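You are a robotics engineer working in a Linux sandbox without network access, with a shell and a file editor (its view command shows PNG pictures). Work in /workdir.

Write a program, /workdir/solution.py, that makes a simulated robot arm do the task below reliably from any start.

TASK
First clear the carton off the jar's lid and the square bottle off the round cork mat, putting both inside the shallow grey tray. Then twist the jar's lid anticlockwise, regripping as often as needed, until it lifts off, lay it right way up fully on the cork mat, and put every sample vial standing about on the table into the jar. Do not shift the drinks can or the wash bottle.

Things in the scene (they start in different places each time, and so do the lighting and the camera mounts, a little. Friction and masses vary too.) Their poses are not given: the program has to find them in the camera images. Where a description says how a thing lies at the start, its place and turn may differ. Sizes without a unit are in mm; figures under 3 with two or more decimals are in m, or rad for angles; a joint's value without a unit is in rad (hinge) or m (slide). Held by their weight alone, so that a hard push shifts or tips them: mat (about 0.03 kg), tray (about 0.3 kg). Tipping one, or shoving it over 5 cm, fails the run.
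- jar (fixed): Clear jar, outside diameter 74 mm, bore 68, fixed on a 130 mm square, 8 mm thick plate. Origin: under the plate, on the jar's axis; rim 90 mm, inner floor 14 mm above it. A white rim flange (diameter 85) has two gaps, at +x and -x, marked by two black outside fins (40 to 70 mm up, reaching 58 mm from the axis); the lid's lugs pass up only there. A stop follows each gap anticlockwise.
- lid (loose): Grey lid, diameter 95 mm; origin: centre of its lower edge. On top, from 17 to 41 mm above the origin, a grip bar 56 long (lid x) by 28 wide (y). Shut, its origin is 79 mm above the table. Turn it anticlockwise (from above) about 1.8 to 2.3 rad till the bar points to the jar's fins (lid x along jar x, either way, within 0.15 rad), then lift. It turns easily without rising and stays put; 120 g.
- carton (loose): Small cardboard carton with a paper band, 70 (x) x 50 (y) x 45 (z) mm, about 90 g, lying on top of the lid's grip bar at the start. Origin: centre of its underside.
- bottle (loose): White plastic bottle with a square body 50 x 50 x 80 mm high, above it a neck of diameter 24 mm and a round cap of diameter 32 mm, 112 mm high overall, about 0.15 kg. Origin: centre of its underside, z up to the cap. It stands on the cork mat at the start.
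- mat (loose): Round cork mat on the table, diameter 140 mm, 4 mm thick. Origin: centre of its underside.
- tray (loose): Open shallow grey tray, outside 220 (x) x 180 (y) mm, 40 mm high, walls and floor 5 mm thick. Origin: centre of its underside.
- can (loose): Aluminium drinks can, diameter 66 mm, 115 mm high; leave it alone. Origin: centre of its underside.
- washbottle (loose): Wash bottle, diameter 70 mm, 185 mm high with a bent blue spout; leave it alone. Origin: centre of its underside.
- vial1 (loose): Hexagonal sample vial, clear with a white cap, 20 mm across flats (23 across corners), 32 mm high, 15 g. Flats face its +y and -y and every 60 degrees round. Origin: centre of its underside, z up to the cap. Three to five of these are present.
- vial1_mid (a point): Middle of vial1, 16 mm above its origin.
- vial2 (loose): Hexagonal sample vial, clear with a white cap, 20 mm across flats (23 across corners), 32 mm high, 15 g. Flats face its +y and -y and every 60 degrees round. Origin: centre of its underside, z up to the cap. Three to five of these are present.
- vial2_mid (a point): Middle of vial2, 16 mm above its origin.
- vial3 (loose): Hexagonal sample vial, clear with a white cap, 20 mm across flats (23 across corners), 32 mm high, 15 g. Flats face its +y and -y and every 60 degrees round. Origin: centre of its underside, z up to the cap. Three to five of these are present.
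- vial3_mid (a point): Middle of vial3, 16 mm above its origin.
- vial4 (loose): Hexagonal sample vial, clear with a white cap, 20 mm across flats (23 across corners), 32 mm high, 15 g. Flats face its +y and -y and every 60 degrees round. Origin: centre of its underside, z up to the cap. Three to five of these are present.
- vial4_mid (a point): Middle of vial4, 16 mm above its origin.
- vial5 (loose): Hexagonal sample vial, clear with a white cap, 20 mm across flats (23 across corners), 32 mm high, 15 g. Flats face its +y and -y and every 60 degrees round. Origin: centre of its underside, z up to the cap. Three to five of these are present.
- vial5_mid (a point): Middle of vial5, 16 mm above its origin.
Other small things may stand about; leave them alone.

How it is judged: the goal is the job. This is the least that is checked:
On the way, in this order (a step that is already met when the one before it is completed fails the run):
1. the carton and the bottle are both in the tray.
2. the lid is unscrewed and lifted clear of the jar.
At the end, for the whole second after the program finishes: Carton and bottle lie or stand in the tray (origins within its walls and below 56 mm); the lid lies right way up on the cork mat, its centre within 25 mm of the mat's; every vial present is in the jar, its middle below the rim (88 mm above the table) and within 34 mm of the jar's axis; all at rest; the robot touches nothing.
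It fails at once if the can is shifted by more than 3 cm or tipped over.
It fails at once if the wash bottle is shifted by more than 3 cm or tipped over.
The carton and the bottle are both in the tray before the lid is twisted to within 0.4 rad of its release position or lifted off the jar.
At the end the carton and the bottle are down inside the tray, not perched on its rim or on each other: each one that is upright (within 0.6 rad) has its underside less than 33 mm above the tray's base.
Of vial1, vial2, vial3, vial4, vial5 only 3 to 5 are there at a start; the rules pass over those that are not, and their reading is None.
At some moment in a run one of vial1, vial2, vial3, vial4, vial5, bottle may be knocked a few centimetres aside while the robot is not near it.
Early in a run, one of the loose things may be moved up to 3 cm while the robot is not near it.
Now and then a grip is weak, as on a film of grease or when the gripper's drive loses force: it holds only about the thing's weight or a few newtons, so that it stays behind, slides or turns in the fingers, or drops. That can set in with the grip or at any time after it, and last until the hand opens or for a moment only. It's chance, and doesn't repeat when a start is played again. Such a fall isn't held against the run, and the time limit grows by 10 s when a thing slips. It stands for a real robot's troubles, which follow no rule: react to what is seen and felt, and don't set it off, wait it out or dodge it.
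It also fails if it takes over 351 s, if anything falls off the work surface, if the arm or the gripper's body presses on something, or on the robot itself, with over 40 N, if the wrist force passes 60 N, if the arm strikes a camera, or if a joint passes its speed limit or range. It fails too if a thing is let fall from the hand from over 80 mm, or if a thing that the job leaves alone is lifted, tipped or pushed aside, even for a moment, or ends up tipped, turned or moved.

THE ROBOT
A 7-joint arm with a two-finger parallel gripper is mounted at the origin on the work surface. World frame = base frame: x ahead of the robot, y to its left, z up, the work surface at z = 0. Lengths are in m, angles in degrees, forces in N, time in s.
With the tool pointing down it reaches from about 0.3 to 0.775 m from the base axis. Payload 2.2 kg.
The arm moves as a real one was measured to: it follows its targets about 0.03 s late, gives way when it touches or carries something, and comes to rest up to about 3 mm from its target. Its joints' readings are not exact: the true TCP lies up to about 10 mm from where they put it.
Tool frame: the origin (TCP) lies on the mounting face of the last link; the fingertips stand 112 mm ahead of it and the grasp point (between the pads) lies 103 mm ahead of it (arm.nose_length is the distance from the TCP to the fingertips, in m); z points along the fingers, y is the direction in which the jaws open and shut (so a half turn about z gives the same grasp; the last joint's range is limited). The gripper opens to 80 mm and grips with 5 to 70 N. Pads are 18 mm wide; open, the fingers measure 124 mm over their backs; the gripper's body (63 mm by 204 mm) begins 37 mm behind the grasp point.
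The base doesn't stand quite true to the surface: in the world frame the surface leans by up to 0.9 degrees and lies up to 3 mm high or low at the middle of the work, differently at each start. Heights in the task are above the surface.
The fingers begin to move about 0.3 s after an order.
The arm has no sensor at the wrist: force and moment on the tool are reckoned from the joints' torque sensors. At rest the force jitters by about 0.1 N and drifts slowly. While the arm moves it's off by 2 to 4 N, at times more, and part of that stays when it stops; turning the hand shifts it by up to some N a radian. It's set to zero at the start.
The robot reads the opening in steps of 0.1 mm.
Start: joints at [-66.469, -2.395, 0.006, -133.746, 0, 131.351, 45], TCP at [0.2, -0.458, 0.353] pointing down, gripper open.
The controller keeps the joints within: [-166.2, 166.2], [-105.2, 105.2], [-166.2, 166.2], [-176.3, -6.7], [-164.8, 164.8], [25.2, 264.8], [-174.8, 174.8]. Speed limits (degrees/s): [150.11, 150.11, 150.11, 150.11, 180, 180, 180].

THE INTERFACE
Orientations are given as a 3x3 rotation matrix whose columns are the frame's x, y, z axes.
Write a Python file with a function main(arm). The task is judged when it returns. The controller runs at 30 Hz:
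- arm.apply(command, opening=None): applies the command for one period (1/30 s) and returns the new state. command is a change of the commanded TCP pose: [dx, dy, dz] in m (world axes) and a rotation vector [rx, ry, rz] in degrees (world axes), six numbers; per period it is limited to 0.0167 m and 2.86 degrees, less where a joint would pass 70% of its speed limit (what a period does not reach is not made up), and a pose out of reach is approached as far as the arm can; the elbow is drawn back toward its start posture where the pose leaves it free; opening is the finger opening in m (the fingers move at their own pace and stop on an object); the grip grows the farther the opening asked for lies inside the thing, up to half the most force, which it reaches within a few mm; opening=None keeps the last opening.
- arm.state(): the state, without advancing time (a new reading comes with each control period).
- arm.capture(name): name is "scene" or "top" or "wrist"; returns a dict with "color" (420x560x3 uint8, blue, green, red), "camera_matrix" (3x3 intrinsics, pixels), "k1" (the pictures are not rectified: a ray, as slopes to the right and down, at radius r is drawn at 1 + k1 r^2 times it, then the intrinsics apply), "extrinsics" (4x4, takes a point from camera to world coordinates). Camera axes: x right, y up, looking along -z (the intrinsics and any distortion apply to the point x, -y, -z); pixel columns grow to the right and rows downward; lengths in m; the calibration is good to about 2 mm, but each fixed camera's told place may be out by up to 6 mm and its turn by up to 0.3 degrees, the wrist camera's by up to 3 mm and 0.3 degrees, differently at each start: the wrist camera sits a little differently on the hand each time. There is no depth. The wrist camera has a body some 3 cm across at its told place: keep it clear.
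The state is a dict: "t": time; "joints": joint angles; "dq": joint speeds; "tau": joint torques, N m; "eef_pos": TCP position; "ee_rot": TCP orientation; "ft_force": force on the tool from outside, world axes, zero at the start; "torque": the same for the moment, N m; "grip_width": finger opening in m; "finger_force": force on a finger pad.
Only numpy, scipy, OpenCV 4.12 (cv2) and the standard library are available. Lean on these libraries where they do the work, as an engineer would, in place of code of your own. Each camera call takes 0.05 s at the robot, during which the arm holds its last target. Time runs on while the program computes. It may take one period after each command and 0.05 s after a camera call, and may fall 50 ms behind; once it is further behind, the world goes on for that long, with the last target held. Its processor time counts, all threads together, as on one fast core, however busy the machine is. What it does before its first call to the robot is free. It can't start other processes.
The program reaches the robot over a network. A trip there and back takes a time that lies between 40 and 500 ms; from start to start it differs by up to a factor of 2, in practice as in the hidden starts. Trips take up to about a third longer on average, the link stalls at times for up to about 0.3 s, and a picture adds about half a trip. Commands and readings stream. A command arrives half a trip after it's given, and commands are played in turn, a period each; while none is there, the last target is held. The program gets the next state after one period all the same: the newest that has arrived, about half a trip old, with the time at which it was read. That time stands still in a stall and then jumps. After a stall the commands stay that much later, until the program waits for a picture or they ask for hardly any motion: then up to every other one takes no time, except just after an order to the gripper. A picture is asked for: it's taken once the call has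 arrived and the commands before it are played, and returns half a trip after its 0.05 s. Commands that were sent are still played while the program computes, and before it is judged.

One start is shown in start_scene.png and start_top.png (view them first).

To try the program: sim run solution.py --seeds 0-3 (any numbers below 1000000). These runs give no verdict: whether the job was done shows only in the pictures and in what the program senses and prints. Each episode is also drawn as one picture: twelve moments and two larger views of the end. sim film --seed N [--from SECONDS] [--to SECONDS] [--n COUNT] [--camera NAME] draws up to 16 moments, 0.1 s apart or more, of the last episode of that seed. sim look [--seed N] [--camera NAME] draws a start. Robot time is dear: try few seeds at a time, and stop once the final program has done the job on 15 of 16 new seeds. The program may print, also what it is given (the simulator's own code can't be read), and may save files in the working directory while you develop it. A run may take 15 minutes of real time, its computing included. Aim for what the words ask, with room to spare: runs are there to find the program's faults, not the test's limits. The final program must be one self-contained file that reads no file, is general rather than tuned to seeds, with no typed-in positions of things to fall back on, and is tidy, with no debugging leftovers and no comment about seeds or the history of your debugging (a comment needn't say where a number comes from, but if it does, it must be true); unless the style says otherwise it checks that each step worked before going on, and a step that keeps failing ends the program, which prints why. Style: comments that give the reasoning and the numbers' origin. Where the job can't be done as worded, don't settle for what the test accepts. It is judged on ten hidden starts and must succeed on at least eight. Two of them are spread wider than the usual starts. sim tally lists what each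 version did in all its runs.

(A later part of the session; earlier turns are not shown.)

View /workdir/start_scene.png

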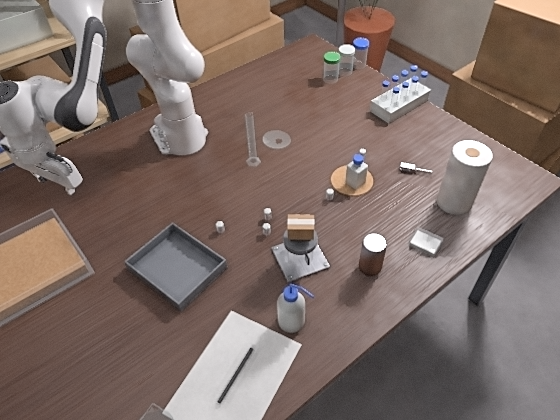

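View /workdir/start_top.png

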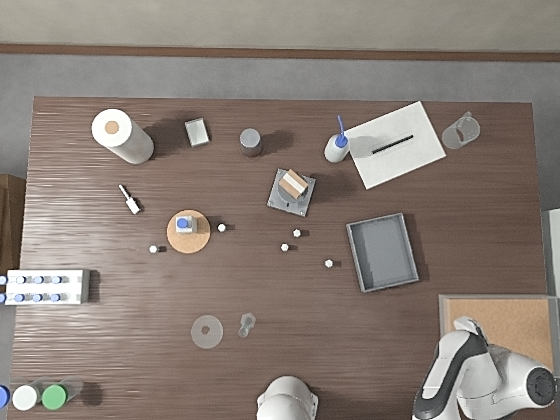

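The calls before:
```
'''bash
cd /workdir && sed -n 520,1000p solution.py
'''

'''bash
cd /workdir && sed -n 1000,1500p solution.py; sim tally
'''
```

```text
        """Come to rest in free space, and make up for what the arm has fallen short by."""
        def still():
            return np.abs(self.state["dq"]).max() < 2.0

        for _ in range(4):
            if not self.wait(lambda: still() and self.error()[0] < 0.004 and self.error()[1] < 0.015, 1.0, 3):
                # It may only be late. A picture is not taken until every command has been played.
                self.arm.capture("wrist")
                self.wait(still, 1.0, 5)
            distance, angle = self.error()
            if distance < tolerance and angle < 0.015:
                return
            start, end = self.measured, self.stance.pose
            swing = Rotation.from_matrix(end.R @ start.R.T).as_rotvec()
            path = [Pose(start.p + k * (end.p - start.p), Rotation.from_rotvec(k * swing).as_matrix() @ start.R)
                    for k in np.r_[0, self.ease(0.1 + 15 * distance + 3 * angle)]]
            for a, b in zip(path, path[1:]):
                self.send(a, b)
            self.pause(0.35)
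        if self.error()[0] > 0.006:
            raise Failure(f"the arm cannot get to {self.stance.p.round(3)}")

    def feel(self, z, limit=7.0):
        """Go straight up or down to `z` unless touching. Gives the distance left, or None if untouched.

        Pressed on the table, the arm gives way by 1 mm for every 4 N. The target never leads the
        reading by more than 6 mm, which keeps the force near 25 N at most however late the readings
        are. The default limit is well above the 2 to 4 N by which the force is off in motion.
        """
        sign = np.sign(z - self.stance.p[2])
        base = self.force[2]

        def touching():
            return sign * (base - self.force[2]) > limit

        stuck = 0       # periods for which the arm has not followed; two seconds of it count as a touch
        while not touching() and abs(z - self.stance.p[2]) > 1e-6 and stuck < 60:
            lead = sign * (self.stance.p[2] - self.measured.p[2])
            advance = np.clip(0.006 - lead, 0, min(0.0010, abs(z - self.stance.p[2])))
            stuck = stuck + 1 if advance < 1e-4 else 0
            self.step(self.stance.at(self.stance.p[2] + sign * advance))
        if not touching():
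            self.wait(lambda: touching() or abs(self.measured.p[2] - z) < 0.001, 0.6, 2)
        if not touching() and stuck < 60:
            return None
        self.move(self.stance.at(self.measured.p[2]))       # takes the load off
        return abs(self.stance.p[2] - z)

    def twist(self, angle):
        """Turn a thing about its fixed axis. Turning alone was seen to shift the readings by 12 N and 1 N m."""
        start, force, torque = self.stance, self.force, self.state["torque"][2]
        for share in self.ease(0.3 + 1.57 * abs(angle) / 0.9):
            self.step(Stance(start.p, start.yaw + share * angle))
            if np.linalg.norm(self.force - force) > 32 or abs(self.state["torque"][2] - torque) > 3:
                raise Setback("it jammed")
        self.wait(lambda: self.error()[1] < 0.015, 1.0, 3)
        if not self.firm:
            raise Setback("the grip is weak")

    @property
    def firm(self):
        return self.state["finger_force"] > 15      # a sound grip reads 35 N

    def open(self, opening):
        self.held_width = None
        self.opening = min(opening, WIDEST)
        return self.wait(lambda: abs(self.state["grip_width"] - self.opening) < 0.0015, 2.5)

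    def close(self, width):
        """Grip a thing of about this width, and check that it is there and firmly held."""
        widths = [self.state["grip_width"]]

        def stopped():
            widths.append(self.state["grip_width"])
            return widths[-1] < widths[0] - 0.002 and abs(widths[-1] - widths[-2]) < 0.0003

        self.opening = 0.0
        self.wait(stopped, 2.5, 5)
        if abs(widths[-1] - width) > 0.008:
            raise Setback(f"the fingers closed to {1000 * widths[-1]:.0f} mm, not {1000 * width:.0f}")
        if not self.firm:
            raise Setback("the grip is weak")
        self.held_width = widths[-1]


# ---------------------------------------------------------------------------- clearance

def block(centre, top, radius=0.0, size=(0, 0), yaw=0.0):
    """An obstacle standing on the table: a rectangle grown by `radius`, with its top at z = `top`."""
    return [centre[0], centre[1], yaw, size[0] / 2, size[1] / 2, radius, top]


def block_around(points):
    """The smallest block that holds these points."""
    centre, size, degrees = cv2.minAreaRect(points[:, :2].astype(np.float32) * 1000)
    return block(np.array(centre) / 1000, points[:, 2].max(), 0, np.array(size) / 1000, np.radians(degrees))


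def gaps(points, blocks):
    """For each point and block: the gap seen from above (negative inside), and the height over its top."""
    x, y, yaw, half_x, half_y, radius, top = np.array(blocks).T
    dx, dy = points[:, :1] - x, points[:, 1:2] - y
    u = np.abs(dx * np.cos(yaw) + dy * np.sin(yaw)) - half_x
    v = np.abs(dy * np.cos(yaw) - dx * np.sin(yaw)) - half_y
    beside = np.hypot(np.maximum(u, 0), np.maximum(v, 0)) + np.minimum(np.maximum(u, v), 0) - radius
    return beside, points[:, 2:] - top


def clearances(points, blocks):
    """Least gap to each block. Blocks have no overhangs, so a clear pose is clear all the way up."""
    return np.maximum(*gaps(points, blocks)).min(0)


# ---------------------------------------------------------------------------- the job

@dataclass
class Grip:
    """One way to hold a thing."""
    point: np.ndarray       # grasp point
    across: float           # heading along which the fingers close
    width: float
    cost: float = 0.0
    slack: float = 0.004    # how far short of the point the fingertips may touch down
    twist: float = 0.0      # how far the lid is to be turned in this grip


# The top pictures are searched over the table in front of the robot, out to a little beyond its reach.
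AREA_MIDDLE, AREA_HALF = np.array([0.56, 0, 0]), np.array([0.36, 0.58])
RIM, SEATED, BAR_TOP = 0.090, 0.079, 0.120      # heights on the jar
BACK_OFF = 0.002        # how far the fingertips rise again after touching down
ATTEMPTS = 5


def carton_grips(pose):
    top = pose(CARTON.parts[0])[:, 2].max()
    point = at_height(pose.p, max(pose.p[2], top - 0.023))      # the gripper's body stays 14 mm above it
    # The 70 mm way leaves each finger only 5 mm, so it is the last resort.
    return [Grip(point, heading(axis), size, 6.0 * (size > 0.06) + 20 * axis[2] ** 2, 0.010)
            for axis, size in zip(pose.R.T, CARTON_SIZE) if abs(axis[2]) < 0.6]


def bottle_grips(pose):
    if pose.R[2, 2] > 0.7:
        # The gripper's body would meet the cap before the pads were well down on the square part.
        return [Grip(pose([0, 0, 0.103]), angle, 0.032) for angle in np.arange(12) * np.pi / 12]
    return [Grip(pose([0, 0, z]) + 0.002 * UP, heading(pose.R[:, 2]) + np.pi / 2, 0.050, cost, 0.010)
            for z, cost in ((0.044, 0), (0.030, 1), (0.058, 1))]


def lid_grips(pose):
    # The fingertips are sent 6 mm past the lid's top, so that they stop on it with the pads wholly on the bar.
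    point = pose([0, 0, 0.017 + TIP - 0.006])
    return [Grip(point, pose.yaw + np.pi / 2, 0.028, 0, 0.014), Grip(point, pose.yaw, 0.056, 1.5, 0.014)]


def is_standing(pose):
    return abs(pose.R[2, 2]) > 0.7


def vial_grips(pose):
    if is_standing(pose):
        # By its top 12 mm, so that it hangs well down into the jar. Pads that meet the flats a
        # little askew turn the vial into line.
        return [Grip(pose.p + 0.013 * UP, pose.yaw + np.pi / 2 + k * np.pi / 3 + skew, 0.021, 4 * abs(skew))
                for k in range(3) for skew in (0, -0.17, 0.17, -0.35, 0.35)]
    # A lying vial is only 20 mm high, so the fingertips feel their way down to the table.
    # End to end it is too wide for the jar and has to be set down again, so that is the last resort.
    point, axis = pose.p - 0.003 * UP, heading(pose.R[:, 2])
    return [Grip(point, axis + np.pi / 2, 0.022, 0, 0.011), Grip(point, axis, 0.032, 5, 0.011)]


class Job:
    """The steps of the task, and what is known of the scene."""

    def __init__(self, arm):
        self.arm = arm
        self.hand = Hand(arm)
        self.parked = self.hand.stance          # at the start the arm hides nothing from the cameras
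        self.camera_shift = np.zeros(3)
        self.height_error = None                # of the wrist camera, once it has been felt
        self.top_offset = np.zeros(3)           # from the top camera's frame to the arm's
        self.levels = []                        # points of the table, as the wrist camera found them
        self.blocks = {}                        # obstacles, by the name of the thing
        self.load = np.zeros((0, 3))            # points of the thing in hand, in the hand's frame
        self.vials = []                         # rough places of the vials still on the table
        self.expected = 0                       # vials seen standing about
        self.count = 0                          # vials put into the jar
        self.strays = None                      # whatever else is not bare wood
        self.first = None                       # the fixed cameras' pictures of the start
        self.jar = self.tray = self.mat = None  # poses
        self.wash = None                        # place of the wash bottle

    def say(self, message):
        print(f"{self.hand.state['t']:5.1f} s  {message}")

    # ------------------------------------------------------------------------ knowing the scene

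    def ground(self, point):
        """The table under a point; it leans, so the nearest measurements count most."""
        if not self.levels:
            return at_height(point, 0.0)
        weights = [1 / (apart(point, level) + 0.03) ** 2 for level in self.levels]
        return at_height(point, np.average([level[2] for level in self.levels], weights=weights))

    def fixed_view(self, name="top"):
        view = View(self.arm.capture(name))
        if name == "top":
            view.eye += self.top_offset
        return view

    def fixed_views(self):
        return {name: self.fixed_view(name) for name in ("top", "scene")}

    def look(self):
        self.hand.settle()
        view = View(self.arm.capture("wrist"), self.camera_shift)
        view.eye += (self.height_error or 0.0) * UP
        return view

    def must_find(self, name, least, *search_arguments):
        score, pose = find(*search_arguments)
        if score < least:
            raise Failure(f"cannot see the {name}")
        return pose

    def note_tray(self, pose):
        self.tray = pose
        top = pose.p[2] + 0.040
        self.blocks["tray"] = (
            [block(pose([x, 0, 0]), top, 0, (.005, .180), pose.yaw) for x in (-.1075, .1075)]
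            + [block(pose([0, y, 0]), top, 0, (.220, .005), pose.yaw) for y in (-.0875, .0875)])

    def note_jar(self):
        z = self.jar.p[2]
        self.blocks["jar"] = [block(self.jar.p, z + RIM, 0.0425)]
        # Both axes of the plate are given fins until the lid's bar has told which one has them.
        self.blocks["fins"] = [block(self.jar.p, z + 0.070, 0, (.116, .008), self.jar.yaw + k * np.pi / 2)
                               for k in range(2)]
        self.blocks["lid"] = [block(self.jar.p, z + BAR_TOP, 0.0475)]

    def in_tray(self, points, margin=0.0):
        return (np.abs(self.tray.local(points)[..., :2]) < np.array([.105, .085]) + margin).all(-1)

    def survey(self, top):
        """Update tray, mat, wash bottle, can and vials from a top picture. Gives the bottle's place, if seen."""
        if self.tray is None:
            places, reach = (AREA_MIDDLE, AREA_MIDDLE), AREA_HALF
        else:
            places, reach = (self.tray.p, self.mat.p), 0.06
        self.note_tray(self.must_find("tray", 0.3, top, TRAY, TRAY_RESTS, self.ground(places[0]), reach, 0.003))
        self.mat = self.must_find("mat", 0.2, top, MAT, ROUND, self.ground(places[1]), reach, 0.002)

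        # The wash bottle's cap, which stands about 145 mm up, is the largest blue thing off the mat.
        blobs = blue_blobs(top, self.ground(AREA_MIDDLE) + 0.145 * UP, AREA_HALF + [0.1, 0])
        if self.wash is None:
            choice = [blob for blob in blobs if apart(blob[0], self.mat.p) > 0.08]
        else:
            choice = [blob for blob in blobs if apart(blob[0], self.wash) < 0.05]
        if not choice:
            raise Failure("cannot see the wash bottle")
        self.wash, patch = max(choice, key=lambda blob: len(blob[1]))
        z = self.ground(self.wash)[2]
        tip = top.cast(patch[apart(patch.T, self.wash).argmax()], z + 0.175)
        spout = heading(tip - self.wash)
        # In the pictures the cap's top is at about 150 mm, and above it there is only the thin spout.
        self.blocks["wash bottle"] = [block(self.wash, z + 0.160, 0.035),
                                      block(self.wash + 0.035 * along(spout), z + 0.187, 0.008, (.070, 0), spout)]

        def free(points):
            return np.all([apart(points.T, p).T > 0.07 for p in (self.jar.p, self.mat.p, self.wash)]
                          + [~self.in_tray(points)], axis=0)

        can = self.must_find("can", 0.35, top, CAN, ROUND, self.ground(AREA_MIDDLE), AREA_HALF, 0.002, free)
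        self.blocks["can"] = [block(can.p, self.ground(can.p)[2] + 0.115, 0.035)]
        self.note_vials(self.spot_vials(top))
        caps = [blob for blob in blobs if apart(blob[0], self.wash) > 0.03 and np.hypot(*blob[0][:2]) < 0.85]
        # 70 mm is about midway between the heights of a standing and a lying bottle's cap.
        return self.ground(top.cast(max(caps, key=lambda blob: len(blob[1]))[0], z + 0.07)) if caps else None

    def spot_vials(self, view, earlier=None):
        """Places where a fixed camera sees a vial, or something new since an `earlier` picture."""
        changed = change(view, earlier) if earlier else lambda points: [0]
        others = [b for name, blocks in self.blocks.items() if name not in ("tray", "vials", "fins") for b in blocks]
        places = []
        for contrast, length, point in bright_spots(view, self.ground(AREA_MIDDLE) + 0.022 * UP, AREA_HALF):
            # In 120 top pictures standing vials had a contrast of 39 or more and a length near 20 mm;
            # a lying one shows about 29 mm. The limit on the length rules out bigger white things.
            plain = contrast > 30 and length < 0.033
            if not (plain or changed(point[None])[0] > 14) or not 0.28 < np.hypot(*point[:2]) < 0.8:
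                continue
            # A spot is part of a known thing if the ray to it passes through that thing.
            sight_line = np.array([view.cast(point, z) for z in np.arange(0.02, 0.19, 0.01)])
            if clearances(sight_line, others).min() > 0.001:
                places.append(self.ground(point))
        return places

    def note_vials(self, places):
        self.vials = places
        self.blocks["vials"] = [block(p, p[2] + 0.032, 0.013) for p in places]

    def note_strays(self, top):
        """Other things stand about. Their heights are unknown, so the hand merely prefers bare wood."""
        lab, points = top.overhead(self.ground(AREA_MIDDLE) + 0.05 * UP, AREA_HALF + [0.05, 0.1], 0.006)
        points = points[grey(cv2.GaussianBlur(lab, (0, 0), 0.7)) > 0.8]
        known = (gaps(points, self.obstacles())[0].min(1) < 0.04) | self.in_tray(points)
        # The base stands in for the case that nothing else is there.
        self.strays = KDTree(np.vstack([points[~known & (apart(points.T, self.jar.p) > 0.11), :2], [0, 0]]))

    def park(self):
        self.travel(self.parked)
        self.hand.settle()

    def get_bearings(self):
        """Find everything, and calibrate the cameras on the jar's plate. Gives the bottle's place."""
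        self.first = self.fixed_views()
        top = self.first["top"]
        rough = self.jar = self.must_find("jar", 0.35, top, PLATE, PLATE_RESTS, AREA_MIDDLE, AREA_HALF, 0.003)
        rough = refine([top], PLATE, rough)[1]
        rough = top.cast(rough.p, 0.0)
        self.note_jar()
        self.blocks["carton"] = [block(rough, BAR_TOP + 0.045, 0.055)]
        self.survey(top)
        self.blocks["bottle"] = [block(self.mat.p, 0.120, 0.07)]        # somewhere on the mat

        # Seen from three sides by turning only the last joint, the plate seems to move in a circle
        # whose radius is the error in the camera's place.
        views = []
        for yaw in heading(rough) + np.radians([0, 85, 170]):
            self.travel(Stance(at_height(rough, 0.24), yaw))
            views.append(self.look())
        plate = self.must_find("jar", 0.2, views[0], PLATE, PLATE_RESTS, rough, 0.03, 0.0015)

        def behind_jar(view, points):
            return np.any([apart(view.cast(points, z).T, plate.p) < 0.055 for z in (.08, .12, .165)], axis=0)

        quality, self.jar, self.camera_shift = refine(views, PLATE, plate, hidden=behind_jar, calibrate=True)
        if quality < 0.5:
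            raise Failure("cannot fit the jar's plate in the wrist pictures")
        self.levels.append(self.jar.p)
        self.top_offset = self.jar.p - rough
        top.eye += self.top_offset
        self.note_jar()
        self.say(f"jar at {self.jar.p.round(3)}; wrist camera off by {(1000 * self.camera_shift).round(1)} mm, "
                 f"top camera by {(1000 * self.top_offset).round(1)} mm")
        cap = self.survey(top)
        self.note_strays(top)
        self.expected = len(self.vials)
        return self.mat.p if cap is None else cap

    # ------------------------------------------------------------------------ moving among things

    def obstacles(self, *but):
        return [b for name, blocks in self.blocks.items() if name not in but for b in blocks]

    def hand_points(self, opening):
        return np.vstack([self.hand.body, finger_points(opening), self.load])

    def crowding(self, stance, points, blocks):
        """Cost of a stance: 0 with 20 mm to spare all round, 1 for each block at 10 mm, infinite if too tight."""
        if not stance.possible:
            return np.inf
        clear = clearances(stance.pose(points), blocks)
        if clear.min() < 0.001:
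            return np.inf
        stray = self.strays.query(stance.pose(self.hand.body[::2])[:, :2], distance_upper_bound=0.04)[0].min()
        return (np.maximum(2 - clear / 0.010, 0) ** 2).sum() + max(1 - stray / 0.04, 0)

    def safe_height(self, stances):
        """Lowest height of the grasp point at which hand and load pass 18 mm clear of everything."""
        points = self.hand_points(max(self.hand.opening, self.hand.state["grip_width"]))
        height = 0.0
        for stance in stances:
            moved = stance.at(0).pose(points)
            beside, above = gaps(moved, self.obstacles())
            anywhere = self.ground(stance.p)[2] + 0.032 - moved[:, 2].min()     # a vial may have been knocked here
            height = max(height, anywhere, np.max(-above[beside < 0.018], initial=0))
        return height + 0.018

    def travel(self, goal):
        """Up, across and down to `goal`, or to as low above it as is safe.

        A load may slip at any time, so it goes round a tall thing rather than over it if it can.
        """
        start = self.hand.stance
        routes = []
        for bow in (0, 0.06, 0.12, 0.18, 0.24) if len(self.load) else (0,):
            path = [start.toward(goal, share, bow) for share in np.linspace(0, 1, 40)]
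            # It stays 0.4 from the base, clear of the things of unknown height that stand round it.
            if bow == 0 or min(np.hypot(*stance.p[:2]) for stance in path) > 0.4:
                routes.append((self.safe_height(path), bow))
        height, bow = min(routes, key=lambda route: route[0] + 0.15 * route[1])
        end = max(goal.p[2], self.safe_height([goal]))
        self.hand.move(start.at(max(start.p[2], height)))
        self.hand.move(goal.at(max(end, height)), bow)
        self.hand.move(goal.at(end))

    @staticmethod
    def yaws(angle, period):
        """The yaws equal to `angle` but for whole periods, over all that the last joint may allow."""
        return np.arange(-np.pi + (angle + np.pi) % period, 1.6 * np.pi, period)

    def roomiest(self, point, lean, blocks):
        """The stance at `point` with most room for hand and load, for a load whose turn does not matter."""
        points = self.hand_points(self.hand.state["grip_width"] + 0.016)
        stances = [Stance(point, yaw, lean) for yaw in self.yaws(self.hand.stance.yaw, np.pi / 12)]
        costs = [self.crowding(s, points, blocks) + 0.2 * abs(s.yaw - self.hand.stance.yaw) for s in stances]
        if min(costs) == np.inf:
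            raise Failure(f"there is no room for the hand at {point.round(3)}")
        return stances[np.argmin(costs)]

    def sight(self, place, height):
        """A wrist picture from well above a thing of this height, with room for it to have moved."""
        bearing, yaw = heading(place), self.hand.stance.yaw
        if 0.035 < apart(place, self.jar.p) < 0.1:      # from the outside, or the jar would hide it
            yaw = bearing + 0.8 + wrap(heading(place - self.jar.p) - bearing - 0.8, 2 * np.pi)
        yaw = bearing + np.clip(yaw - bearing, -1.6, 3.2)
        point = place - 0.03 * along(yaw)               # the camera sees little beyond itself
        point = np.clip(np.hypot(*point[:2]), 0.33, 0.74) * along(heading(point))
        self.travel(Stance(at_height(point, place[2] + height + 0.11), yaw))
        return self.look()

    def plan_grip(self, name, grips):
        """The grip, stance and opening with most room round them; upright and unturned if all else is equal."""
        blocks = self.obstacles(name)
        least, best = np.inf, None
        # Leans of up to 45 degrees take the gripper's body away from a tall neighbour such as the jar.
        for lean, grip, room in product((0, .26, -.26, .52, -.52, .78, -.78), grips, (0.024, 0.012)):
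            opening = min(grip.width + room, WIDEST)
            for yaw in self.yaws(grip.across + np.pi / 2, np.pi):
                stance = Stance(grip.point, yaw, lean)
                cost = grip.cost + 6 * abs(lean) + 1.2 * (room < 0.02) + 0.2 * abs(yaw - self.hand.stance.yaw)
                if cost < least and stance.pose(self.hand.body)[:, 2].min() > self.ground(grip.point)[2] + 0.010:
                    cost += self.crowding(stance, self.hand_points(opening), blocks)
                    if cost < least:
                        least, best = cost, (grip, stance, opening)
        if best is None:
            raise Setback("there is no room for the hand")
        return best

    def take(self, name, shape, pose, view, plan):
        """Look again from right above a thing found in `view`, then grip it: (its pose, the grip).

        `plan` maps the thing's pose to a grip, a stance and an opening.
        """
        def top():
            return pose(np.vstack(shape.parts))[:, 2].max()

        _, stance, self.hand.opening = plan(pose)
        self.travel(stance.at(top() + 0.055))
        views = [view, self.look()]
        # One picture leaves the height a little open, so the fit is begun at three points on its ray.
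        quality, pose, _ = max((refine(views, shape, Pose(view.cast(pose.p, pose.p[2] + dz), pose.R))
                                for dz in (0, -0.008, 0.008)), key=lambda fit: fit[0])
        if quality < 0.3:
            raise Setback("the two wrist pictures do not agree")
        grip, stance, opening = plan(pose)
        self.hand.opening = opening
        self.travel(stance.at(self.hand.stance.p[2]))
        self.hand.open(opening)
        self.hand.move(stance.at(top() + TIP + 0.010))
        self.hand.settle(0.0012)
        short = self.hand.feel(stance.p[2])
        if short is not None:
            if short > grip.slack:
                raise Setback(f"the fingers touched {1000 * short:.0f} mm too early")
            self.hand.move(self.hand.stance.at(self.hand.stance.p[2] + BACK_OFF))
        self.hand.close(grip.width)
        return pose, grip

    def carry(self, name, points):
        """From now on the thing moves with the hand and is no obstacle."""
        self.load = self.hand.stance.pose.local(points)
        self.blocks.pop(name, None)

    def hang(self):
        """How far the load reaches below the grasp point."""
        return -self.hand.stance.at(0).pose(self.load)[:, 2].min()

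    def set_down(self, stance):
        """Lower the load by feel to a stance at which it should just rest; False if it lands on something."""
        self.travel(stance.at(stance.p[2] + 0.045))
```

```text
        self.travel(stance.at(stance.p[2] + 0.045))
        self.hand.move(stance.at(stance.p[2] + 0.045))
        self.hand.settle()
        short = self.hand.feel(stance.p[2] - 0.015)
        # A load that has slid in the fingers lands up to 20 mm early; on the tray's rim it is 35.
        return short is None or short < 0.015 + 0.024

    def let_go(self, room=0.016):
        """Open a little, so as not to brush anything, and draw the fingers up clear."""
        self.load = np.zeros((0, 3))
        if not self.hand.open(self.hand.state["grip_width"] + room):
            # They have met something, such as the jar's wall, and would wedge if they kept pressing.
            self.hand.opening = self.hand.state["grip_width"] - 0.0005
            self.hand.pause(0.8)
        self.hand.move(self.hand.stance.at(self.hand.stance.p[2] + 0.045))

    def back_off(self, name, setback):
        """After a setback: let go, rise over whatever may have fallen, and clear the cameras' view."""
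        self.say(f"{name}: {setback}")
        if self.hand.opening == 0:
            self.let_go(0.012)
        self.hand.move(self.hand.stance.at(max(self.hand.stance.p[2], self.parked.p[2])))
        self.park()

    # ------------------------------------------------------------------------ carton and bottle

    def spot(self, top, shape, rests, height):
        """Where the top camera sees a thing that is either `height` up on the jar or has fallen."""
        changed = change(top, self.first["top"])
        on_jar = find(top, shape, rests, self.jar.p + height * UP, 0.05, 0.002)
        fallen = find(top, shape, rests, self.ground(AREA_MIDDLE), AREA_HALF, 0.002,
                      lambda points: changed(points + 0.02 * UP) > 8)
        return self.ground(max(on_jar, fallen, key=lambda match: match[0])[1].p)

    def best_fit(self, view, options, reach, cell, allowed=None):
        """The best of several (shape, rests, base) in a wrist picture: (score, shape, pose)."""
        fits = []
        for shape, rests, base in options:
            score, pose = find(view, shape, rests, base, reach, cell, allowed)
            quality, pose, _ = refine([view], shape, pose)
            fits.append((np.sqrt(max(score, 0) * quality), shape, pose))
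        return max(fits, key=lambda fit: fit[0])

    def recognise(self, view, *searches):
        """Work through (options, reach), likeliest first, until one fits well: (shape, pose).

        Right fits mostly score 0.6 to 0.85, and wrong ones were seen to reach 0.5.
        """
        fits = []
        for options, reach in searches:
            fits.append(self.best_fit(view, options, reach, 0.001, self.off_wash))
            if fits[-1][0] > 0.6:
                break
        score, shape, pose = max(fits, key=lambda fit: fit[0])
        if score < 0.4:
            raise Setback("the wrist camera does not see it")
        return shape, pose

    def see_carton(self, place):
        # By the jar it may be on the bar, on the lid beside the bar, or down on the plate.
        heights = [BAR_TOP, BAR_TOP - 0.024, 0.008] if apart(place, self.jar.p) < 0.07 else [0.003]
        self.blocks["carton"] = [block(place, place[2] + heights[0] + 0.070, 0.06)]
        view = self.sight(place, heights[0] + 0.040)
        shape, pose = self.recognise(
            view, ([(CARTON, rests, place + h * UP) for rests in CARTON_FACES for h in heights], 0.05),
            ([(CARTON, perched(CARTON_RESTS), place + h * UP) for h in heights[-2:]], 0.04))
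        self.blocks["carton"] = [block_around(self.bulk(shape, pose))]
        return shape, pose, view

    def see_bottle(self, place):
        self.blocks["bottle"] = [block(place, place[2] + 0.120, 0.06)]
        view = self.sight(place, 0.100)
        low, high = place + 0.003 * UP, place + 0.045 * UP      # it may have fallen onto the carton
        # `place` is the cap's, and a lying bottle's origin is 0.1 from that.
        shape, pose = self.recognise(view, ([(CAP, ROUND, low)], 0.12), ([(BOTTLE, BOTTLE_LYING, low)], 0.14),
                                     ([(CAP, ROUND, high)], 0.05), ([(BOTTLE, BOTTLE_LYING, high)], 0.13),
                                     ([(BOTTLE, perched(BOTTLE_LYING), low)], 0.13))
        self.blocks["bottle"] = [block_around(self.bulk(shape, pose))]
        return shape, pose, view

    def off_wash(self, points):
        return apart(points.T, self.wash).T > 0.055

    @staticmethod
    def bulk(shape, pose):
        """Points all over a carton or bottle. An upright bottle's turn is not known: it counts as round."""
        if shape is CAP:
            return np.vstack([pose(prism(.071, 0, .080, 16)), pose(CAP.parts[0][::6])])
        corners = shape.parts[0]
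        grid = lattice(*np.linspace(corners.min(0), corners.max(0), 4).T)
        return pose(np.vstack([grid, *(part[::3] for part in shape.parts[1:])]))

    def plan_tray(self, name):
        """The stance for setting the load down in the tray.

        The carton goes to one end, to leave room for the bottle. The bottle is tall enough to be in
        the hand's way later, so it goes as far from the vials as it can, and the carton nearest them.
        """
        points = self.hand_points(self.hand.state["grip_width"] + 0.016)
        z = self.tray.p[2] + 0.005 + self.hang()
        first = name == "carton"
        xs = (-.052, -.044, .044, .052) if first else np.linspace(-.060, .060, 11)
        blocks = self.obstacles()
        least, best = np.inf, None
        for x, y in product(xs, np.linspace(-.040, .040, 7)):
            point = at_height(self.tray([x, y, 0]), z)
            distance = min([apart(point, vial) for vial in self.vials] + [0.3])
            for yaw in self.yaws(self.tray.yaw, np.pi / 6):
                stance = Stance(point, yaw, self.hand.stance.lean)
                cost = ((3 if first else -3) * distance + 0.1 * abs(yaw - self.hand.stance.yaw)
                        + 30 * max(np.hypot(*point[:2]) - 0.73, 0))     # keeps off the end of the reach
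                if cost < least:
                    cost += self.crowding(stance, points, blocks)
                    if cost < least:
                        least, best = cost, stance
        if best is None:
            raise Failure(f"there is no room for the {name} in the tray")
        return best

    def lies_in_tray(self, shape, pose):
        points = self.bulk(shape, pose)
        level = np.abs(pose.R[2]).max() > np.cos(0.2)
        return level and self.in_tray(points.mean(0), -0.015) and points[:, 2].min() < self.tray.p[2] + 0.020

    def put_in_tray(self, name, shape, pose):
        self.carry(name, self.bulk(shape, pose))
        self.hand.move(self.hand.stance.at(self.hand.stance.p[2] + 0.03))
        lookout = self.hand.stance
        for _ in range(3):
            # The tray may have been moved since the survey; from here the arm hides little of it.
            score, tray = find(self.fixed_view(), TRAY, TRAY_RESTS, self.ground(self.tray.p), 0.045, 0.003)
            if score > 0.4:
                self.note_tray(tray)
            stance = self.plan_tray(name)
            if self.set_down(stance):
                self.blocks[name] = [block_around(self.hand.stance.pose(self.load))]
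                self.let_go()
                return self.ground(stance.p)
            self.say(f"{name}: something is in the way in the tray")
            self.travel(lookout)
        raise Failure(f"the {name} will not go down into the tray")

    def stow(self, name, place, see, grips, spot):
        """Get a thing from `place` into the tray and give its new place; `spot` finds it in a top picture."""
        for _ in range(ATTEMPTS + 1):
            try:
                if place is None:
                    raise Setback("the top camera does not see it")
                shape, pose, view = see(place)
                if self.lies_in_tray(shape, pose):
                    self.say(f"{name} is in the tray")
                    return place
                pose, _ = self.take(name, shape, pose, view, lambda pose: self.plan_grip(name, grips(pose)))
                place = self.put_in_tray(name, shape, pose)
            except Setback as setback:
                self.back_off(name, setback)
                place = spot(self.fixed_view())
        raise Failure(f"could not get the {name} into the tray")

    def spot_carton(self, top):
        self.survey(top)
        return self.spot(top, CARTON, CARTON_RESTS, BAR_TOP)

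    # ------------------------------------------------------------------------ the lid

    def see_lid(self, place):
        # On the jar it is either seated or, if it has fallen back, resting on the flange.
        heights = [SEATED, RIM] if apart(place, self.jar.p) < 0.06 else [0.003]
        self.blocks["lid"] = [block(place, place[2] + heights[-1] + 0.041, 0.06)]
        view = self.sight(place, heights[-1] + 0.020)
        _, pose = self.recognise(view, ([(LID, LID_RESTS, place + h * UP) for h in heights], 0.04),
                                 ([(LID, perched(LID_RESTS), place + heights[0] * UP)], 0.04))
        self.note_lid(pose)
        return pose, view

    def note_lid(self, pose):
        self.blocks["lid"] = [block(pose.p, pose(LID.parts[0])[:, 2].max(), 0.0475), block_around(pose(LID.parts[1]))]

    def find_fins(self, lid):
        """The fins lie along one axis of the square plate: the one 1.8 to 2.3 rad on from the shut bar."""
        yaw = lid.yaw + 2.05 + wrap(self.jar.yaw - lid.yaw - 2.05, np.pi / 2)
        self.jar = Pose(self.jar.p, turn("z", yaw))
        self.blocks["fins"] = [block(self.jar.p, self.jar.p[2] + 0.070, 0, (.116, .008), yaw)]

    def turn_left(self, lid):
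        """How far the lid has yet to turn; slightly negative when it is past the gaps, against the stops."""
        return (self.jar.yaw - lid.yaw + 0.5) % np.pi - 0.5

    def free_turn(self, stance, opening, angle, margin):
        """How much of a turn the hand can make before the last joint's limit or an obstacle."""
        blocks, points = self.obstacles("lid", "jar", "fins"), self.hand_points(opening)
        reached = None
        for part in np.linspace(0, angle, 40):
            turned = Stance(stance.p, stance.yaw + part)
            if not turned.possible or clearances(turned.pose(points), blocks).min() < margin:
                break
            reached = part
        return reached

    def plan_twist(self, lid):
        """The grip that allows most of the turn that is left: (grip, stance, opening).

        The bar can be held across or lengthwise, so a tall neighbour can be passed by regripping.
        """
        angle = self.turn_left(lid)
        for margin in (0.015, 0.008, 0.003):
            plans = []
            for grip in lid_grips(lid):
                opening = min(grip.width + 0.024, WIDEST)
                for yaw in self.yaws(grip.across + np.pi / 2, np.pi):
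                    stance = Stance(grip.point, yaw)
                    part = self.free_turn(stance, opening, angle, margin)
                    if part is not None and (part == angle or part > 0.15):
                        cost = (10 * (part != angle) - abs(part) + 0.1 * grip.cost
                                + 0.02 * abs(yaw - self.hand.stance.yaw))
                        plans.append((cost, replace(grip, twist=part), stance, opening))
            if plans:
                return min(plans, key=lambda plan: plan[0])[1:]
        raise Setback("there is no room to turn it")

    def learn_heights(self, lid):
        """Correct all heights by where the fingertips have just met the shut lid's top.

        Turning the hand does not show the camera's error along the fingers, and the vials need it.
        """
        felt = self.hand.stance.p[2] - BACK_OFF - TIP - 0.017
        self.height_error = felt - lid.p[2]
        self.levels = [level + self.height_error * UP for level in self.levels]
        self.top_offset = self.top_offset + self.height_error * UP
        self.mat = Pose(self.mat.p + self.height_error * UP, self.mat.R)
        self.jar = Pose(at_height(self.jar.p, felt - SEATED), self.jar.R)
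        self.blocks["jar"] = [block(self.jar.p, self.jar.p[2] + RIM, 0.0425)]
        return Pose(at_height(lid.p, felt), lid.R)

    def unscrew(self, lid, view):
        """Grip the lid on the jar and turn it as far as one grip allows. Gives its new pose."""
        lid, grip = self.take("lid", LID, lid, view, self.plan_twist)
        if self.height_error is None:
            lid = self.learn_heights(lid)
        self.hand.twist(grip.twist)
        self.say(f"lid turned by {grip.twist:.2f} rad")
        return Pose(lid.p, turn("z", grip.twist) @ lid.R)

    def lift_lid(self, lid):
        self.carry("lid", lid(prism(.095, 0, .017, 20)))
        low = self.hand.stance.p[2]
        # 30 mm takes its lower edge well over the rim. It weighs 1.2 N; far more means the lugs have caught.
        if self.hand.feel(low + 0.030, 14) is not None:
            raise Setback("it does not come free")
        if not self.hand.firm:
            # Were it to fall while half over the rim, it could land upside down.
            self.hand.feel(low)
            raise Setback("the grip is weak")
        self.say("lid is lifted")

    def lay_on_mat(self):
        point = self.mat.p + (0.004 + self.hang()) * UP
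        if not self.set_down(self.roomiest(point, self.hand.stance.lean, self.obstacles())):
            raise Failure("something lies on the mat")
        self.blocks["lid"] = [block_around(self.hand.stance.pose(self.load))]
        self.let_go()

    def lies_on_mat(self, lid, view):
        if apart(lid.p, self.mat.p) > 0.06:
            return False
        score, _, mat = self.best_fit(view, [(MAT, ROUND, self.ground(self.mat.p))], 0.03, 0.0015)
        if score > 0.4:
            self.mat = mat
            self.levels.append(mat.p)
        # It is fully on the mat up to 22.5 mm off the middle. Upside down it would seem 24 mm higher.
        return apart(lid.p, self.mat.p) < 0.015 and lid.p[2] < self.mat.p[2] + 0.016 and lid.R[2, 2] > np.cos(0.15)

    def open_jar(self):
        place, shut = self.jar.p, True
        for _ in range(ATTEMPTS + 3):
            try:
                lid, view = self.see_lid(place)
                if shut:
                    self.find_fins(lid)
                    shut = False
                if self.lies_on_mat(lid, view):
                    self.say(f"lid is on the mat, {1000 * apart(lid.p, self.mat.p):.0f} mm off its middle")
                    return
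                if apart(lid.p, self.jar.p) < 0.010:
                    lid = self.unscrew(lid, view)
                    if abs(self.turn_left(lid)) > 0.02:
                        self.let_go()
                        continue
                else:
                    lid, _ = self.take("lid", LID, lid, view, lambda pose: self.plan_grip("lid", lid_grips(pose)))
                self.lift_lid(lid)
                self.lay_on_mat()
                place = self.ground(self.mat.p)
            except Setback as setback:
                self.back_off("lid", setback)
                top = self.fixed_view()
                self.survey(top)
                place = self.spot(top, LID, LID_RESTS[::3], SEATED)
        raise Failure("could not get the lid off the jar and onto the mat")

    # ------------------------------------------------------------------------ the vials

    def see_vial(self, place):
        """The vial at or near `place`: (shape, pose, picture), or None if there is none."""
        def in_the_open(points):
            flat = points.reshape(-1, 3)
            beside, _ = gaps(flat, self.obstacles("vials", "tray"))
            return (beside.min(1) > 0.002).reshape(points.shape[:-1])

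        view = self.sight(place, 0.020)
        # Unless it is plainly where expected, it may have been knocked aside. Standing and lying
        # vials score about 0.8, upturned ones 0.5 to 0.7, and other things on the table up to 0.48.
        for reach, least in ((0.020, 0.65), (0.075, 0.5)):
            score, shape, pose = self.best_fit(view, [(*way, place) for way in VIAL_WAYS], reach, 0.0007, in_the_open)
            if score > least:
                return shape, pose, view
        return None

    def lay_aside(self):
        """Set the vial in hand down where there is most room to grip it anew."""
        places = np.array([self.ground(radius * along(bearing))
                           for radius in (0.45, 0.50, 0.55) for bearing in np.linspace(-0.7, 0.7, 15)])
        place = places[gaps(places, self.obstacles())[0].min(1).argmax()]
        stance = self.roomiest(place + self.hang() * UP, self.hand.stance.lean, self.obstacles())
        if not self.set_down(stance):
            raise Failure("found no free place to regrip a vial")
        self.let_go()

    def put_in_jar(self, standing):
        """Lower the vial in hand as far as the jar allows and let it go; False if it will not go in.

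        An upright vial hangs 20 mm below the fingertips. With those just above the rim it can go
        anywhere in the bore, so each gets its own place on a ring and they do not stack up; it then
        falls about 58 mm. Any other vial has to go in the middle, with the fingers in the bore.
        """
        spots = [(0.017, RIM + TIP + 0.002)] * (3 if standing else 0) + [(0.0, RIM + TIP - 0.017)]
        for number, (radius, height) in enumerate(spots, self.count):
            # Steps of two fifths of a turn keep each vial far from the one before it.
            point = self.jar.p + radius * along(number * 0.8 * np.pi) + height * UP
            stance = self.roomiest(point, 0.0, self.obstacles("jar", "fins"))
            self.travel(stance)
            self.hand.settle(0.0012)
            short = self.hand.feel(stance.p[2], 6)
            if short is None or short < 0.006:
                self.let_go(0.005)
                return True
            self.say(f"vial: touched {1000 * short:.0f} mm too early in the jar")
        return False

    def fetch_vial(self, place):
        """Put the vial at about `place` into the jar; False if there is none."""
        seen = self.see_vial(place)
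        if seen is None:
            self.note_vials([p for p in self.vials if p is not place])
            return False
        shape, pose, view = seen
        # It may not be the one looked for, but a neighbour; either way it is the nearest on the list.
        self.note_vials(sorted(self.vials, key=lambda p: apart(p, pose.p))[1:])
        pose, _ = self.take("vial", shape, pose, view, lambda pose: self.plan_grip("vial", vial_grips(pose)))
        self.carry("vial", pose(VIAL_BODY))
        if self.hand.held_width > 0.027 or not self.put_in_jar(is_standing(pose) and self.hand.stance.lean == 0):
            self.lay_aside()
            raise Setback("it does not go into the jar as it is held")
        self.count += 1
        self.say(f"vial {self.count} is in the jar")
        return True

    def suspects(self, now, before, known):
        """Places where either fixed camera may be seeing a vial, but for those `known` already.

        The scene camera sees the strip behind the jar that is hidden from the top one.
        """
        places = []
        for name in now:
            for place in self.spot_vials(now[name], before[name]):
                if all(apart(place, other) > 0.025 for other in places + known):
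                    places.append(place)
        return places

    def fill_jar(self):
        self.park()
        before = self.fixed_views()
        self.survey(before["top"])
        self.expected = max(self.expected, len(self.vials))
        self.say(f"{self.expected} vials to fetch")
        empty, hideouts = [], []
        for _ in range(2 * ATTEMPTS):
            try:
                while self.vials or (hideouts and self.count < self.expected):
                    # Those far from the jar go first: a hard one nearby then has fewer neighbours.
                    place = max(self.vials or hideouts, key=lambda p: apart(p, self.jar.p))
                    if not self.fetch_vial(place):
                        empty.append(place)
                        hideouts = [p for p in hideouts if p is not place]
                self.park()
            except Setback as setback:
                self.back_off("vial", setback)
                empty = []
            now = self.fixed_views()
            self.note_vials(self.suspects(now, before, empty))
            hideouts = []
            if self.count + len(self.vials) < self.expected:
                # One is missing. It may have been knocked aside earlier on, or lie against the jar
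                # where the fixed cameras cannot make it out, or have slipped into the jar.
                corners = [self.ground(self.jar.p + 0.06 * along(self.jar.yaw + k * np.pi / 4)) for k in (1, 3, 5, 7)]
                hideouts = (self.suspects(now, self.first, empty + self.vials)
                            + [p for p in corners if all(apart(p, other) > 0.01 for other in empty)])
            if not self.vials and not hideouts:
                if self.count < self.expected:
                    self.say(f"{self.expected - self.count} vial(s) not found outside the jar, so taken to be in it")
                return
        raise Failure("could not get every vial into the jar")

    def run(self):
        bottle = self.get_bearings()
        carton = self.stow("carton", self.jar.p, self.see_carton, carton_grips, self.spot_carton)
        self.stow("bottle", bottle, self.see_bottle, bottle_grips, self.survey)
        # Once more, as the bottle may have disturbed it and the lid must not be turned before both are in.
        self.stow("carton", carton, self.see_carton, carton_grips, self.spot_carton)
        self.park()
        self.survey(self.fixed_view())
        self.open_jar()
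        self.fill_jar()


def main(arm):
    cv2.setNumThreads(1)        # processor time is charged for all threads together
    job = Job(arm)
    try:
        job.run()
        job.say("done")
    except Failure as failure:
        job.say(f"giving up: {failure}")
version 1, dev/probe0.py: 1 runs, on seeds 0; peak wrist force 0 N, highest fall 0 mm, largest shift of a thing to be left alone 0 mm
version 2, dev/probe0.py: 16 runs, on seeds 0-15; peak wrist force 0 N, highest fall 0 mm, largest shift of a thing to be left alone 0 mm
version 3, dev/probe1.py: 1 runs, on seeds 2; peak wrist force 23 N, highest fall 0 mm, largest shift of a thing to be left alone 0 mm
version 4, dev/probe2.py: 1 runs, on seeds 2; peak wrist force 9 N, highest fall 8 mm, largest shift of a thing to be left alone 0 mm
version 5, dev/harness.py: 4 runs, on seeds 2,5-7; peak wrist force 14 N, highest fall 41 mm, largest shift of a thing to be left alone 0 mm
version 6, dev/dropA.py: 2 runs, on seeds 0-1; peak wrist force 12 N, highest fall 92 mm, largest shift of a thing to be left alone 0 mm
version 7, dev/dropB.py: 2 runs, on seeds 3-4; peak wrist force 42 N, highest fall 81 mm, largest shift of a thing to be left alone 0 mm
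version 8, dev/harness.py: 4 runs, on seeds 23,44,58,106; peak wrist force 14 N, highest fall 40 mm, largest shift of a thing to be left alone 0 mm
version 9, dev/dropC.py: 2 runs, on seeds 8,10; peak wrist force 15 N, highest fall 73 mm, largest shift of a thing to be left alone 0 mm
The program as it stands hasn't run.
```

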